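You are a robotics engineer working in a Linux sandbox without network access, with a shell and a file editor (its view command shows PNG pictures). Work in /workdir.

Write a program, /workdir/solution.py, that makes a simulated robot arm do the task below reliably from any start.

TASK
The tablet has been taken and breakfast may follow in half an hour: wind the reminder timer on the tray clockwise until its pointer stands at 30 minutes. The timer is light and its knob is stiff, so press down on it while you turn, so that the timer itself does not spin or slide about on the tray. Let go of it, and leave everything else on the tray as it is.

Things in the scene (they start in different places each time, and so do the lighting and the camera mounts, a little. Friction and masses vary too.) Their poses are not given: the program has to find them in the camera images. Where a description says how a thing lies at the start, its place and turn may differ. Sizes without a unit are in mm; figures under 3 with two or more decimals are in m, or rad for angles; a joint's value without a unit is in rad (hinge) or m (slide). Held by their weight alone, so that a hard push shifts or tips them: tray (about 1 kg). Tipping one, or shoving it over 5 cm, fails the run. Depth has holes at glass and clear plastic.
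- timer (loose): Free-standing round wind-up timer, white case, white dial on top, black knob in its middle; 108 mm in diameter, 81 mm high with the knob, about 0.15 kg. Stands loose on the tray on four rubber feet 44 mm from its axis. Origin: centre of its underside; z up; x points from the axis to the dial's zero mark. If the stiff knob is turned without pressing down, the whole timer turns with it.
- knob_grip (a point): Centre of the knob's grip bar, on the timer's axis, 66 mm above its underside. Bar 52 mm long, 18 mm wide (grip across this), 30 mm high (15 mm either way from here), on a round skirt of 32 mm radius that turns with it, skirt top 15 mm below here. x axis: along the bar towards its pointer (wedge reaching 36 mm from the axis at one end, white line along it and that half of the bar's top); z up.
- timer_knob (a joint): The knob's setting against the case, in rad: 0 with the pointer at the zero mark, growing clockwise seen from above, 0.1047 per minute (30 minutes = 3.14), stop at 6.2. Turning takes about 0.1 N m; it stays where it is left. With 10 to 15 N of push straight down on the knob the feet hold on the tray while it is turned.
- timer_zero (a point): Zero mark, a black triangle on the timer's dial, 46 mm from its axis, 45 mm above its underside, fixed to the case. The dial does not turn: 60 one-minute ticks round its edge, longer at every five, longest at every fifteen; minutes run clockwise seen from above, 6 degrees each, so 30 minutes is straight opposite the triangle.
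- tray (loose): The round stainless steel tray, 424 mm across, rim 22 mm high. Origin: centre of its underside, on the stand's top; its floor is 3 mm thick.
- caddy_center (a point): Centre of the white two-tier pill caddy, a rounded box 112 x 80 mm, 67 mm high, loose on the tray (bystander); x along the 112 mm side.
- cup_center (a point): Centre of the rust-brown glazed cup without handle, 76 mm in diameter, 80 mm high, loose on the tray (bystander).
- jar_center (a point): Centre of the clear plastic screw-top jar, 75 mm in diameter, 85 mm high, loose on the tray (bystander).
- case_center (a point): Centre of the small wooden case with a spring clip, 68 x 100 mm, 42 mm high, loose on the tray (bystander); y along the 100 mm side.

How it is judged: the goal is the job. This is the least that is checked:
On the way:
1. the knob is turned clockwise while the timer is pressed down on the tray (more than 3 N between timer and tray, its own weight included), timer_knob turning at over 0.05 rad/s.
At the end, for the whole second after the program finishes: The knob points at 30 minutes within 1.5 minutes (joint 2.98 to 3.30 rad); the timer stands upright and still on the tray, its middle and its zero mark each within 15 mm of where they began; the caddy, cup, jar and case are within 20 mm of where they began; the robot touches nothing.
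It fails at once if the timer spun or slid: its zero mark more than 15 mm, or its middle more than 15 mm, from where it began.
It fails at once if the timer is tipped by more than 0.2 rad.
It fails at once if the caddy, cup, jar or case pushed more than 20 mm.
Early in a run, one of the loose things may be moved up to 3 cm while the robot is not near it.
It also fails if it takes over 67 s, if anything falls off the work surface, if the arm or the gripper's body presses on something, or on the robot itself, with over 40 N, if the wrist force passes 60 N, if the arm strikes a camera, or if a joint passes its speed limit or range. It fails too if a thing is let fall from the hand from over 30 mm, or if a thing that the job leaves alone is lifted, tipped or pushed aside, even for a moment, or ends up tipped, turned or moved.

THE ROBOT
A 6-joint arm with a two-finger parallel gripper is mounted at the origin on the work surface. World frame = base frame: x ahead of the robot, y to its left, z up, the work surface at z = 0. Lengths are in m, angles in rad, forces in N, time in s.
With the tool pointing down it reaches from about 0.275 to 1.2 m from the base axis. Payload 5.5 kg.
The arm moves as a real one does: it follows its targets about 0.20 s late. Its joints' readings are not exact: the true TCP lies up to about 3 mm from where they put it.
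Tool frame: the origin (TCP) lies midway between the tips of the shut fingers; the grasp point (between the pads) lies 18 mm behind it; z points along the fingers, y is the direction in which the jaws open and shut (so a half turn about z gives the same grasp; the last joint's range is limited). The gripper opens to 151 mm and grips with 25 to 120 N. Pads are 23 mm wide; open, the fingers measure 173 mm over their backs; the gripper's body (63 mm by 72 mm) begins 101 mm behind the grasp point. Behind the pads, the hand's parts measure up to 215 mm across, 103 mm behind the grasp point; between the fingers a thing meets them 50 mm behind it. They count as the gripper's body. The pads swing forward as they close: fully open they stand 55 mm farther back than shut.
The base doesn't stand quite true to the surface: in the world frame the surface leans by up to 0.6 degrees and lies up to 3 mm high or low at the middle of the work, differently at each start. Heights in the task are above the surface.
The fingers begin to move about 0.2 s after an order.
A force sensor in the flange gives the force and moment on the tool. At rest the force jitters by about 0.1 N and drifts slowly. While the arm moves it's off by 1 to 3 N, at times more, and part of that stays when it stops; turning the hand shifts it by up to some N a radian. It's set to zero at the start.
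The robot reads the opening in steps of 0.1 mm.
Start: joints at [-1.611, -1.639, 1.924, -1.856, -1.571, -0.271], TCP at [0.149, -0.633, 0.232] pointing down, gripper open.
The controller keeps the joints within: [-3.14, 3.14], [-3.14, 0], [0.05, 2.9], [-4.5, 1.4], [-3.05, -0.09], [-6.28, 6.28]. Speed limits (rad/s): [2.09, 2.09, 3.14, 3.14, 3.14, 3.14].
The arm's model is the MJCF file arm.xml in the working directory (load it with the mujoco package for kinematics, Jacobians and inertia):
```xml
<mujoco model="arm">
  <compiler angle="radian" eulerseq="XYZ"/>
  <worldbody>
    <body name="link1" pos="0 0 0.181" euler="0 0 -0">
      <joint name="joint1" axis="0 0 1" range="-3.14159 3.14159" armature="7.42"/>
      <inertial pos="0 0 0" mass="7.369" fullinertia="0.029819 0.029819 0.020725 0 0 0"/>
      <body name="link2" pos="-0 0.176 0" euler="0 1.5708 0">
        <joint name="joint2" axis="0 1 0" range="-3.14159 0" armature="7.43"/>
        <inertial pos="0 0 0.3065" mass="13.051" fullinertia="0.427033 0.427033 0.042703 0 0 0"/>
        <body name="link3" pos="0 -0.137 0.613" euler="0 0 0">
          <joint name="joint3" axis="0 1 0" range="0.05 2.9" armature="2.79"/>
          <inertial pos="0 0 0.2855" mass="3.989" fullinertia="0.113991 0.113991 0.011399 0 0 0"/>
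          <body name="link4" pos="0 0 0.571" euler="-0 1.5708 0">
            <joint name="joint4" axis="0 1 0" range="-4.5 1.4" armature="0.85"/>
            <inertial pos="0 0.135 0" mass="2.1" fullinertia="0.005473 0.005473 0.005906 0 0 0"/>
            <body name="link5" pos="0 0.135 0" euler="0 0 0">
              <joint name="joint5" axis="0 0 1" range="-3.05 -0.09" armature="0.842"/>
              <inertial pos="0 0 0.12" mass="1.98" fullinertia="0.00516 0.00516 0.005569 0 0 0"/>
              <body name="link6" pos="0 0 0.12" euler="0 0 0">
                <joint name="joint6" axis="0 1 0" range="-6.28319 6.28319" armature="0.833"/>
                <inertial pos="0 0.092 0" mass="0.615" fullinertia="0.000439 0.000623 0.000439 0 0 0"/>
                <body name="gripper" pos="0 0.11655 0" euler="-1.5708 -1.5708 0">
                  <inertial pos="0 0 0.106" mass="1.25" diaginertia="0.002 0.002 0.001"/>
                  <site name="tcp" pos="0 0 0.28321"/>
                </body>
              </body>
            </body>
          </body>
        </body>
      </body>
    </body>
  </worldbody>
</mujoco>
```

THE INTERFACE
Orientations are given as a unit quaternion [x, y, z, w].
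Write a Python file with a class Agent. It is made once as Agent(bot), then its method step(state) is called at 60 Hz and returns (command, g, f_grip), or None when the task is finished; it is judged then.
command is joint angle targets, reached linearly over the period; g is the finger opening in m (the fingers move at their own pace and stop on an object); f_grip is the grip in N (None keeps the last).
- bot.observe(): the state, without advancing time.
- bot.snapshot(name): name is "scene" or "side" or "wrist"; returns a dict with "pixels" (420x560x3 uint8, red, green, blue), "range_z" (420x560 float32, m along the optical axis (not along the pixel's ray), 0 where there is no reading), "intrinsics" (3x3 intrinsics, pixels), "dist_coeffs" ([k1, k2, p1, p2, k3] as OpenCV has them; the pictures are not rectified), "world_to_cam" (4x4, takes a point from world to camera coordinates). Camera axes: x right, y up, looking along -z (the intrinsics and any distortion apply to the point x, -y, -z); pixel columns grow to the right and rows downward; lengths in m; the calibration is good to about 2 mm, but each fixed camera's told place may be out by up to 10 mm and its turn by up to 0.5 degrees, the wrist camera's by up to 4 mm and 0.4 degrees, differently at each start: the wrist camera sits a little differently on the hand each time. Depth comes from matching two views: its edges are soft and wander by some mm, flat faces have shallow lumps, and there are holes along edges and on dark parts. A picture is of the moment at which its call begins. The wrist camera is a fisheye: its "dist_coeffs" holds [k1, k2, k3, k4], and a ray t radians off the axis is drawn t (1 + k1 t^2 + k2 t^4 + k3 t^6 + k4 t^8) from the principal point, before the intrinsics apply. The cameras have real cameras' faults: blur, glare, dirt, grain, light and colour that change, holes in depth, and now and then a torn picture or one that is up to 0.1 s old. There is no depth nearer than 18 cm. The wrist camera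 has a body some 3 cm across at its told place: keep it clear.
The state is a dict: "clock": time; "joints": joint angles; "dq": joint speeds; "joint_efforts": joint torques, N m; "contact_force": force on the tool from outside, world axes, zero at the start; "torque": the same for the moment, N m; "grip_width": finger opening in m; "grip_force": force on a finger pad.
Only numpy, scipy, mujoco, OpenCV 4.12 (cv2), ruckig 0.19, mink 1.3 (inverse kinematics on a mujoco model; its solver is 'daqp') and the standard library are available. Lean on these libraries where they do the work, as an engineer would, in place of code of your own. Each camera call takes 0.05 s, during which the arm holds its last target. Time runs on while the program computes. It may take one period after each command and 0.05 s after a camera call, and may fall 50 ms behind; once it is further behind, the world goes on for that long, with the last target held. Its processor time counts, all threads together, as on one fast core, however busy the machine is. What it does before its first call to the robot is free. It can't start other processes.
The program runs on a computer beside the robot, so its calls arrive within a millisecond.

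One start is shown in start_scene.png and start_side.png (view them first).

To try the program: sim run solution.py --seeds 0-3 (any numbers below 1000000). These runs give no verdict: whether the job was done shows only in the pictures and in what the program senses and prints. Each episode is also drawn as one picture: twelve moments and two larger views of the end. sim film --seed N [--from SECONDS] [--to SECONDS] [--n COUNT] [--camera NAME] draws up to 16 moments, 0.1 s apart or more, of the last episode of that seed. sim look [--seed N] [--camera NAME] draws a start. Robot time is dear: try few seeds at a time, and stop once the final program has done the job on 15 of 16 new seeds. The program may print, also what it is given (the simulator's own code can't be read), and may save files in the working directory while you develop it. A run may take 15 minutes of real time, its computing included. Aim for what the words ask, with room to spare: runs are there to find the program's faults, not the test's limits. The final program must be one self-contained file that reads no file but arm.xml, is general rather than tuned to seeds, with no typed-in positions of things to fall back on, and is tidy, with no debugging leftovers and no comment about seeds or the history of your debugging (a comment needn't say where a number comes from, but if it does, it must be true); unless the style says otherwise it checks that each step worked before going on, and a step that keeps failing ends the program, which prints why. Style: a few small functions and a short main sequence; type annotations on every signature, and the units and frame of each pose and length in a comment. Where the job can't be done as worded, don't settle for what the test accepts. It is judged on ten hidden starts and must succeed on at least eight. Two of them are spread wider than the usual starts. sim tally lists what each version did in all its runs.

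View /workdir/start_scene.png

View /workdir/start_side.png

```bash
cd /workdir; ls -la; cat arm.xml; sim --help; sim run --help; sim look --help; sim film --help; nproc; python -V
```

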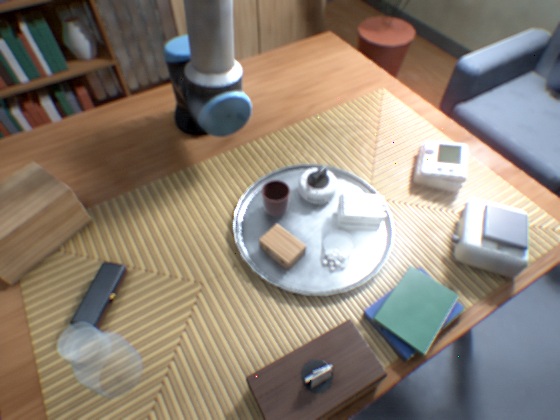

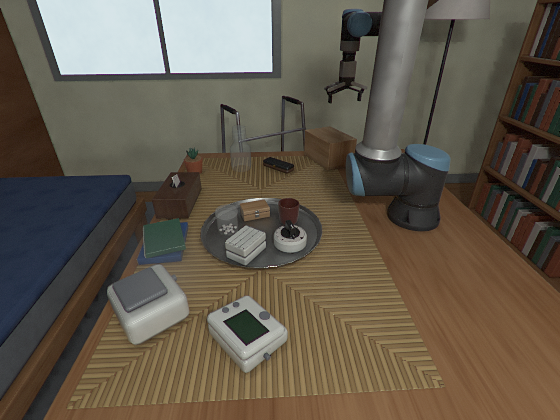

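```text
total 716
drwxr-xr-x  3 agent agent   4096 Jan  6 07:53 .
drwxr-xr-x 23 root  root    4096 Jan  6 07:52 ..
-rw-r--r--  1 agent agent   1917 Jan  1  1970 arm.xml
drwxr-xr-x  2 agent agent   4096 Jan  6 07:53 pics
-rw-r--r--  1 agent agent 365298 Jan  1  1970 start_scene.png
-rw-r--r--  1 agent agent 344240 Jan  1  1970 start_side.png
<mujoco model="arm">
  <compiler angle="radian" eulerseq="XYZ"/>
  <worldbody>
    <body name="link1" pos="0 0 0.181" euler="0 0 -0">
      <joint name="joint1" axis="0 0 1" range="-3.14159 3.14159" armature="7.42"/>
      <inertial pos="0 0 0" mass="7.369" fullinertia="0.029819 0.029819 0.020725 0 0 0"/>
      <body name="link2" pos="-0 0.176 0" euler="0 1.5708 0">
        <joint name="joint2" axis="0 1 0" range="-3.14159 0" armature="7.43"/>
        <inertial pos="0 0 0.3065" mass="13.051" fullinertia="0.427033 0.427033 0.042703 0 0 0"/>
        <body name="link3" pos="0 -0.137 0.613" euler="0 0 0">
          <joint name="joint3" axis="0 1 0" range="0.05 2.9" armature="2.79"/>
          <inertial pos="0 0 0.2855" mass="3.989" fullinertia="0.113991 0.113991 0.011399 0 0 0"/>
          <body name="link4" pos="0 0 0.571" euler="-0 1.5708 0">
            <joint name="joint4" axis="0 1 0" range="-4.5 1.4" armature="0.85"/>
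            <inertial pos="0 0.135 0" mass="2.1" fullinertia="0.005473 0.005473 0.005906 0 0 0"/>
            <body name="link5" pos="0 0.135 0" euler="0 0 0">
              <joint name="joint5" axis="0 0 1" range="-3.05 -0.09" armature="0.842"/>
              <inertial pos="0 0 0.12" mass="1.98" fullinertia="0.00516 0.00516 0.005569 0 0 0"/>
              <body name="link6" pos="0 0 0.12" euler="0 0 0">
                <joint name="joint6" axis="0 1 0" range="-6.28319 6.28319" armature="0.833"/>
                <inertial pos="0 0.092 0" mass="0.615" fullinertia="0.000439 0.000623 0.000439 0 0 0"/>
                <body name="gripper" pos="0 0.11655 0" euler="-1.5708 -1.5708 0">
                  <inertial pos="0 0 0.106" mass="1.25" diaginertia="0.002 0.002 0.001"/>
                  <site name="tcp" pos="0 0 0.28321"/>
                </body>
              </body>
            </body>
          </body>
        </body>
      </body>
    </body>
  </worldbody>
</mujoco>usage: sim [-h] {run,look,film,tally} ...

positional arguments:
  {run,look,film,tally}

options:
  -h, --help            show this help message and exit
usage: sim run [-h] [--seeds SEEDS] [--film] program

positional arguments:
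  program

options:
  -h, --help     show this help message and exit
  --seeds SEEDS
  --film
usage: sim look [-h] [--seed SEED] [--camera CAMERA]

options:
  -h, --help       show this help message and exit
  --seed SEED
  --camera CAMERA
usage: sim film [-h] [--seed SEED] [--from START] [--to STOP] [--n N]
                [--camera CAMERA]

options:
  -h, --help       show this help message and exit
  --seed SEED
  --from START
  --to STOP
  --n N
  --camera CAMERA
4
Python 3.13.15
```

```bash
cd /workdir; for s in 1 2 3; do sim look --seed $s; done; sim look --seed 1 --camera wrist; ls pics; sim tally; python -c "import matplotlib, PIL; print('ok')"
```

```text
picture: /workdir/pics/look_1.png
picture: /workdir/pics/look_2.png
picture: /workdir/pics/look_3.png
picture: /workdir/pics/look_4.png
look_1.png
look_2.png
look_3.png
look_4.png
no runs yet
Traceback (most recent call last):
  File "<string>", line 1, in <module>
    import matplotlib, PIL; print('ok')
    ^^^^^^^^^^^^^^^^^^^^^^
ModuleNotFoundError: No module named 'matplotlib'
```

View /workdir/pics/look_1.png

View /workdir/pics/look_2.png

View /workdir/pics/look_3.png

View /workdir/pics/look_4.png

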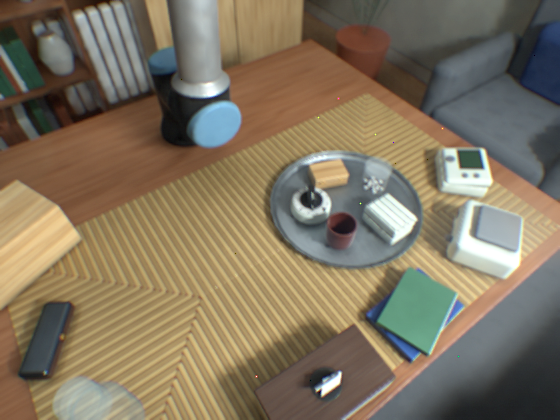

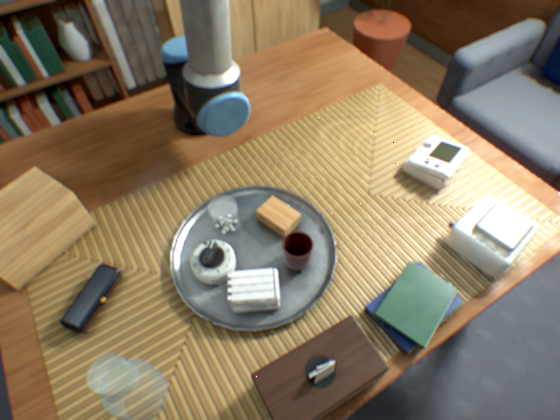

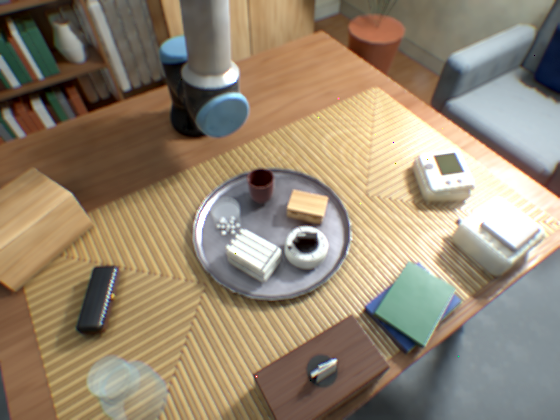

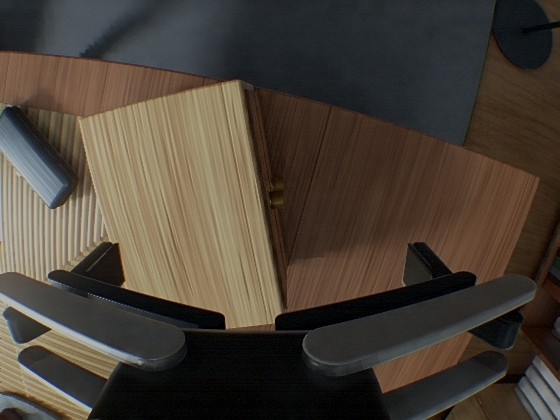

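```bash
cd /workdir; mkdir -p dev data; cat > dev/probe0.py <<'E'
import numpy as np, pickle, time, os
class Agent:
    def __init__(s, bot):
        s.bot=bot
    def step(s, st):
        d={n:s.bot.snapshot(n) for n in ("scene","side","wrist")}
        d['state']=st
        k=len([f for f in os.listdir('data') if f.startswith('p0_')])
        pickle.dump(d,open(f'data/p0_{k}.pkl','wb'))
        print(st)
        return None
E
sim run dev/probe0.py --seeds 0-3; ls data; sim tally
```

```text
seed 0: ran (1.45 s)
  peaks (forces smoothed over 0.04 s; joint_speed as a share of its limit): {'wrist_N': 0.04, 'joint_speed': 0.0}
  printed:
    {'clock': 0.0, 'joints': array([-1.61101183, -1.63870641,  1.92422265, -1.85629548, -1.57080026,
           -0.2710312 ]), 'dq': array([ 8.99871445e-04, -4.53651388e-04, -1.16362494e-03, -8.43328796e-04,
           -9.73089269e-04, -1.11267940e-05]), 'joint_efforts': array([-1.62187508e-01, -3.97639174e+01, -4.73022767e+01, -4.53970965e+00,
           -2.85095318e-03,  1.53672029e-03]), 'contact_force': array([0., 0., 0.]), 'torque': array([-5.54962279e-05, -7.80849656e-04,  4.72344078e-04]), 'grip_force': 0.0, 'grip_width': 0.150849}
seed 1: ran (1.45 s)
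  peaks (forces smoothed over 0.04 s; joint_speed as a share of its limit): {'wrist_N': 0.03, 'joint_speed': 0.0}
  printed:
    {'clock': 0.0, 'joints': array([-1.61099739, -1.63869319,  1.92420249, -1.85630983, -1.57079624,
           -0.2709928 ]), 'dq': array([-0.00036636,  0.00027734, -0.00063435, -0.00045214,  0.00249327,
            0.00137887]), 'joint_efforts': array([ 3.75061453e-01, -4.03030393e+01, -4.71991735e+01, -4.51895597e+00,
            2.57316358e-02,  3.34276296e-03]), 'contact_force': array([0., 0., 0.]), 'torque': array([0.00905049, 0.00603331, 0.00341032]), 'grip_force': 0.0, 'grip_width': 0.150849}
seed 2: ran (1.45 s)
  peaks (forces smoothed over 0.04 s; joint_speed as a share of its limit): {'wrist_N': 0.03, 'joint_speed': 0.0}
  printed:
    {'clock': 0.0, 'joints': array([-1.61097806, -1.6386927 ,  1.92421184, -1.85629681, -1.57081189,
           -0.27098113]), 'dq': array([-3.50889223e-04, -4.90824625e-04,  1.47666444e-03,  1.24373764e-05,
            1.98953322e-03, -1.62293463e-03]), 'joint_efforts': array([-2.90147881e-01, -3.96528728e+01, -4.73247836e+01, -4.54452900e+00,
           -8.82514606e-03, -2.59663065e-03]), 'contact_force': array([0., 0., 0.]), 'torque': array([-0.00013894,  0.00131484,  0.00099151]), 'grip_force': 0.0, 'grip_width': 0.150849}
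seed 3: ran (1.45 s)
  peaks (forces smoothed over 0.04 s; joint_speed as a share of its limit): {'wrist_N': 0.03, 'joint_speed': 0.0}
  printed:
    {'clock': 0.0, 'joints': array([-1.61099221, -1.6386953 ,  1.92419741, -1.85629834, -1.57077674,
           -0.2710003 ]), 'dq': array([-0.00019776,  0.0007849 ,  0.00053139,  0.00063797,  0.00044706,
           -0.00112027]), 'joint_efforts': array([-4.97967668e-01, -3.99658449e+01, -4.72659395e+01, -4.52810393e+00,
           -3.28954319e-02, -6.42671568e-04]), 'contact_force': array([0., 0., 0.]), 'torque': array([-0.00712495,  0.00111596,  0.00543153]), 'grip_force': 0.0, 'grip_width': 0.150849}
4 run
p0_0.pkl
p0_1.pkl
p0_2.pkl
p0_3.pkl
version 1, dev/probe0.py: 4 runs, on seeds 0-3; peak wrist force 0 N, highest fall 0 mm, largest shift of a thing to be left alone 0 mm
The program as it stands hasn't run.
```

```bash
cd /workdir; cat > dev/v0.py <<'E'
import pickle, numpy as np, cv2, mujoco
np.set_printoptions(precision=4,suppress=True)
m=mujoco.MjModel.from_xml_path('arm.xml'); d=mujoco.MjData(m)
rows=[]
for k in range(4):
    D=pickle.load(open(f'data/p0_{k}.pkl','rb'))
    d.qpos[:]=D['state']['joints']; mujoco.mj_kinematics(m,d)
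    T=np.eye(4); T[:3,:3]=d.site_xmat[0].reshape(3,3); T[:3,3]=d.site_xpos[0]
    if k==0: print(T)
    row=[]
    for n in ('scene','side','wrist'):
        s=D[n]; C=np.linalg.inv(s['world_to_cam'])
        if k<2:
            print(n,s['intrinsics'],s['dist_coeffs'],C,sep='\n')
        if n=='wrist': print('in tool',np.linalg.inv(T)@C)
        if n=='wrist': continue
        z=s['range_z']; v,u=np.nonzero(z>0)
        xy=cv2.undistortPoints(np.c_[u,v].astype(float)[:,None],s['intrinsics'],np.array(s['dist_coeffs']))[:,0]
        zz=z[v,u]; P=np.c_[xy[:,0]*zz,-xy[:,1]*zz,-zz]@C[:3,:3].T+C[:3,3]
        H=np.zeros(z.shape); H[v,u]=P[:,2]
        im=cv2.applyColorMap(np.clip((H+.01)/.11*255,0,255).astype(np.uint8),cv2.COLORMAP_TURBO); im[z==0]=0
        row.append(im)
    z=D['wrist']['range_z']; im=cv2.applyColorMap(np.clip(z/.6*255,0,255).astype(np.uint8),cv2.COLORMAP_TURBO); im[z==0]=0
    row.append(im)
    rows.append(np.hstack(row))
cv2.imwrite('pics/d.png',np.vstack(rows[:3]))
E
python dev/v0.py
```

View /workdir/pics/d.png

```text
[[ 0.2288 -0.9735 -0.      0.1487]
 [-0.9735 -0.2288  0.     -0.6328]
 [-0.      0.     -1.      0.232 ]
 [ 0.      0.      0.      1.    ]]
scene
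[[372.8112   0.     279.5744]
 [  0.     372.8112 209.6706]
 [  0.       0.       1.    ]]
[0. 0. 0. 0. 0.]
[[ 0.576  -0.6364  0.5131  1.0096]
 [ 0.8174  0.4458 -0.3647 -0.3372]
 [ 0.0034  0.6295  0.777   0.8135]
 [ 0.      0.      0.      1.    ]]
side
[[320.5563   0.     281.67  ]
 [  0.     320.6525 203.8388]
 [  0.       0.       1.    ]]
[-0.0326  0.0369 -0.0002 -0.0002 -0.0128]
[[-0.9981 -0.0391  0.0471  0.572 ]
 [ 0.0605 -0.5121  0.8568  0.9944]
 [-0.0094  0.8581  0.5135  0.6606]
 [ 0.      0.      0.      1.    ]]
wrist
[[366.8875   0.     279.5   ]
 [  0.     366.625  209.5   ]
 [  0.       0.       1.    ]]
[-0.012  0.     0.     0.   ]
[[-0.9733  0.2192  0.0683  0.1606]
 [-0.2296 -0.9281 -0.293  -0.7147]
 [-0.0008 -0.3009  0.9537  0.4553]
 [ 0.      0.      0.      1.    ]]
in tool [[ 0.0008  0.9537  0.3009  0.0825]
 [ 1.     -0.001   0.0005  0.0071]
 [ 0.0008  0.3009 -0.9537 -0.2233]
 [ 0.      0.      0.      1.    ]]
scene
[[372.8112   0.     279.5744]
 [  0.     372.8112 209.6706]
 [  0.       0.       1.    ]]
[0. 0. 0. 0. 0.]
[[ 0.5371 -0.6743  0.5068  1.0149]
 [ 0.8435  0.4319 -0.3193 -0.3139]
 [-0.0036  0.599   0.8008  0.8396]
 [ 0.      0.      0.      1.    ]]
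side
[[320.5563   0.     281.67  ]
 [  0.     320.6525 203.8388]
 [  0.       0.       1.    ]]
[-0.0326  0.0369 -0.0002 -0.0002 -0.0128]
[[-0.9997 -0.0121  0.0189  0.5627]
 [ 0.0224 -0.5303  0.8475  0.9957]
 [-0.0002  0.8477  0.5305  0.6905]
 [ 0.      0.      0.      1.    ]]
wrist
[[366.8875   0.     279.5   ]
 [  0.     366.625  209.5   ]
 [  0.       0.       1.    ]]
[-0.012  0.     0.     0.   ]
[[-0.9733  0.2192  0.0683  0.1606]
 [-0.2296 -0.9281 -0.293  -0.7147]
 [-0.0008 -0.3009  0.9537  0.4553]
 [ 0.      0.      0.      1.    ]]
in tool [[ 0.0008  0.9537  0.3009  0.0825]
 [ 1.     -0.001   0.0005  0.0072]
 [ 0.0008  0.3009 -0.9537 -0.2233]
 [ 0.      0.      0.      1.    ]]
in tool [[ 0.0008  0.9537  0.3009  0.0825]
 [ 1.     -0.001   0.0005  0.0072]
 [ 0.0008  0.3009 -0.9537 -0.2233]
 [ 0.      0.      0.      1.    ]]
in tool [[ 0.0008  0.9537  0.3009  0.0825]
 [ 1.     -0.001   0.0005  0.0071]
 [ 0.0008  0.3009 -0.9537 -0.2233]
 [ 0.      0.      0.      1.    ]]
```

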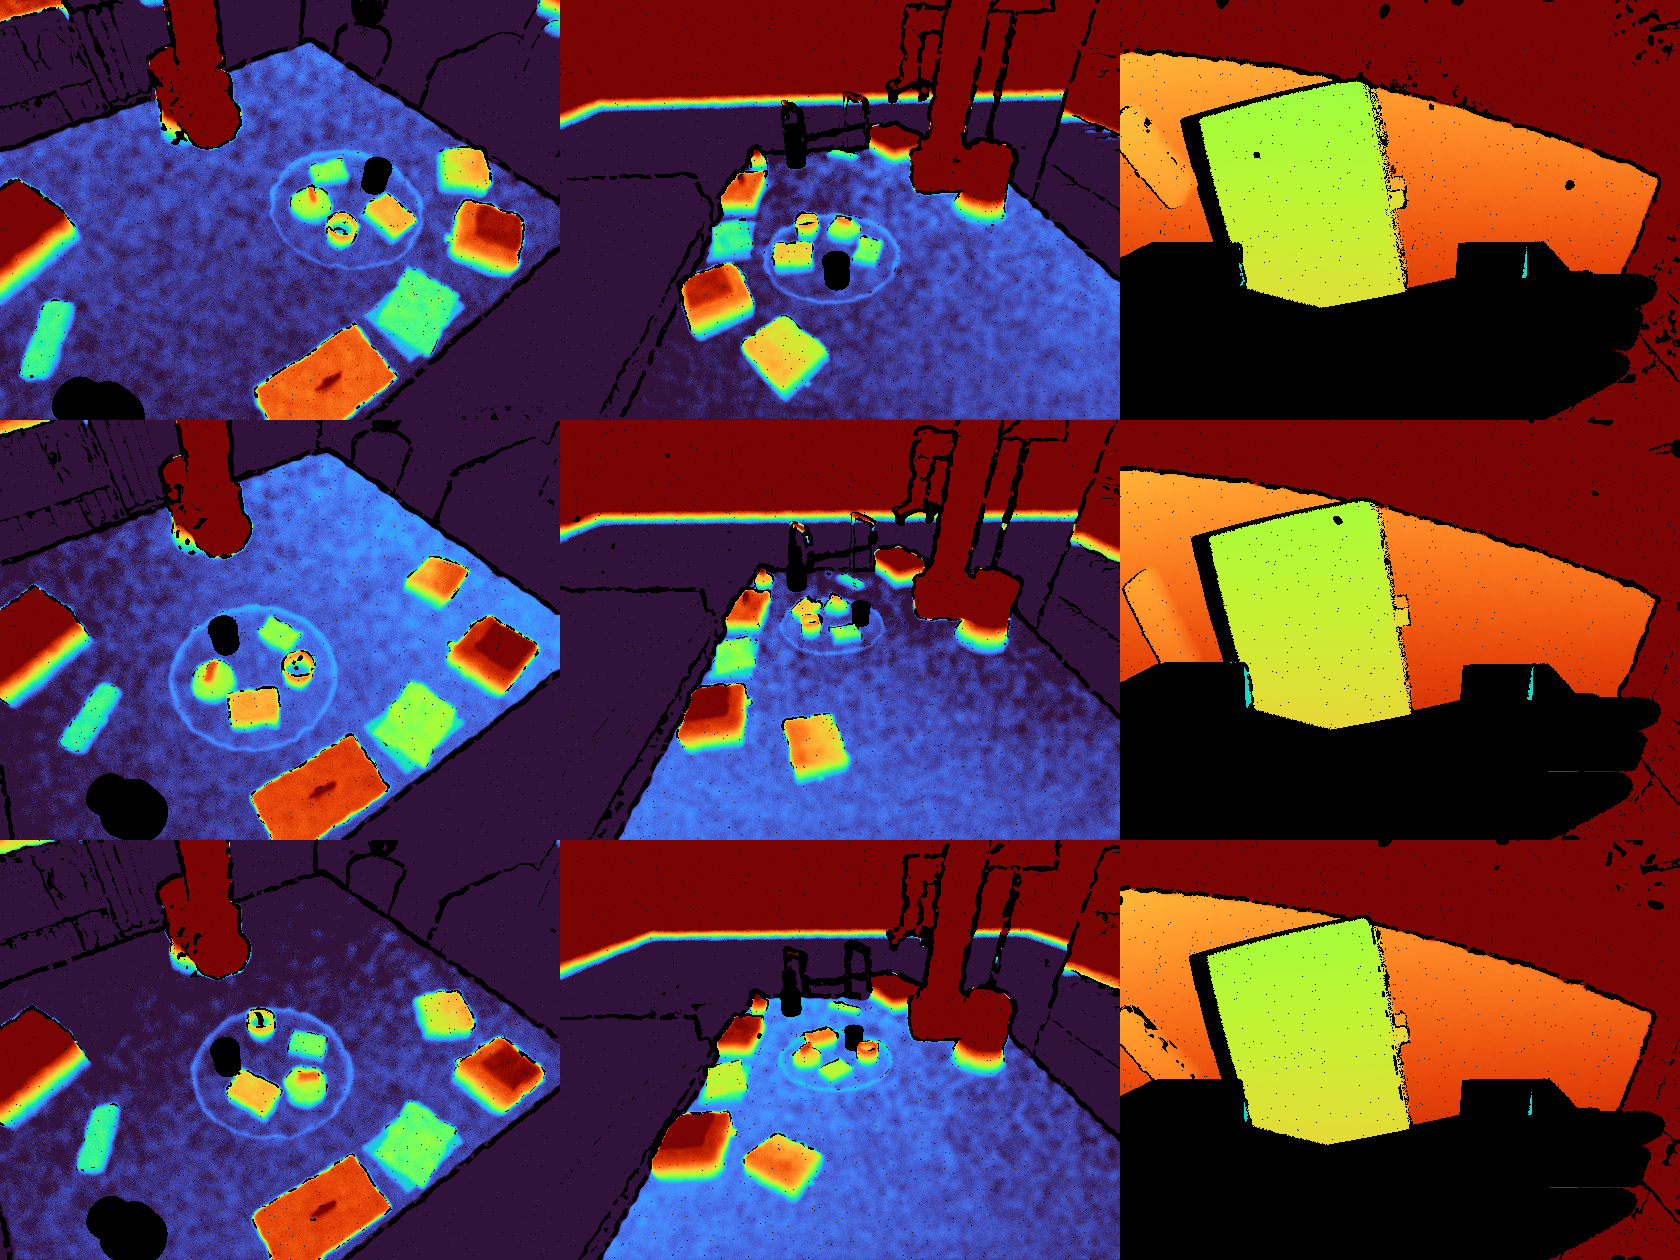

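```bash
cd /workdir; cat > dev/v1.py <<'E'
import pickle, numpy as np, cv2
rows=[]
for k in range(4):
    D=pickle.load(open(f'data/p0_{k}.pkl','rb'))
    row=[]
    for n in ('scene','side'):
        s=D[n]; C=np.linalg.inv(s['world_to_cam'])
        z=s['range_z']; v,u=np.nonzero(z>0)
        xy=cv2.undistortPoints(np.c_[u,v].astype(float)[:,None],s['intrinsics'],np.array(s['dist_coeffs']))[:,0]
        zz=z[v,u]; P=np.c_[xy[:,0]*zz,-xy[:,1]*zz,-zz]@C[:3,:3].T+C[:3,3]
        col=s['pixels'][v,u][:,::-1]
        ok=(P[:,0]>0.1)&(P[:,0]<1.0)&(abs(P[:,1])<.7)&(P[:,2]>-.03)&(P[:,2]<.3)
        P=P[ok];col=col[ok];o=np.argsort(P[:,2]);P=P[o];col=col[o]
        i=((P[:,0]-.1)/.004).astype(int);j=((P[:,1]+.7)/.004).astype(int)
        im=np.zeros((225,350,3),np.uint8); im[i,j]=col
        H=np.zeros((225,350)); H[i,j]=P[:,2]
        h=cv2.applyColorMap(np.clip((H+.01)/.11*255,0,255).astype(np.uint8),cv2.COLORMAP_TURBO); h[H==0]=0
        row+= [im,h]
    rows.append(np.hstack(row))
cv2.imwrite('pics/d.png',cv2.resize(np.vstack(rows),None,fx=1.4,fy=1.4,interpolation=cv2.INTER_NEAREST))
E
python dev/v1.py
```

View /workdir/pics/d.png

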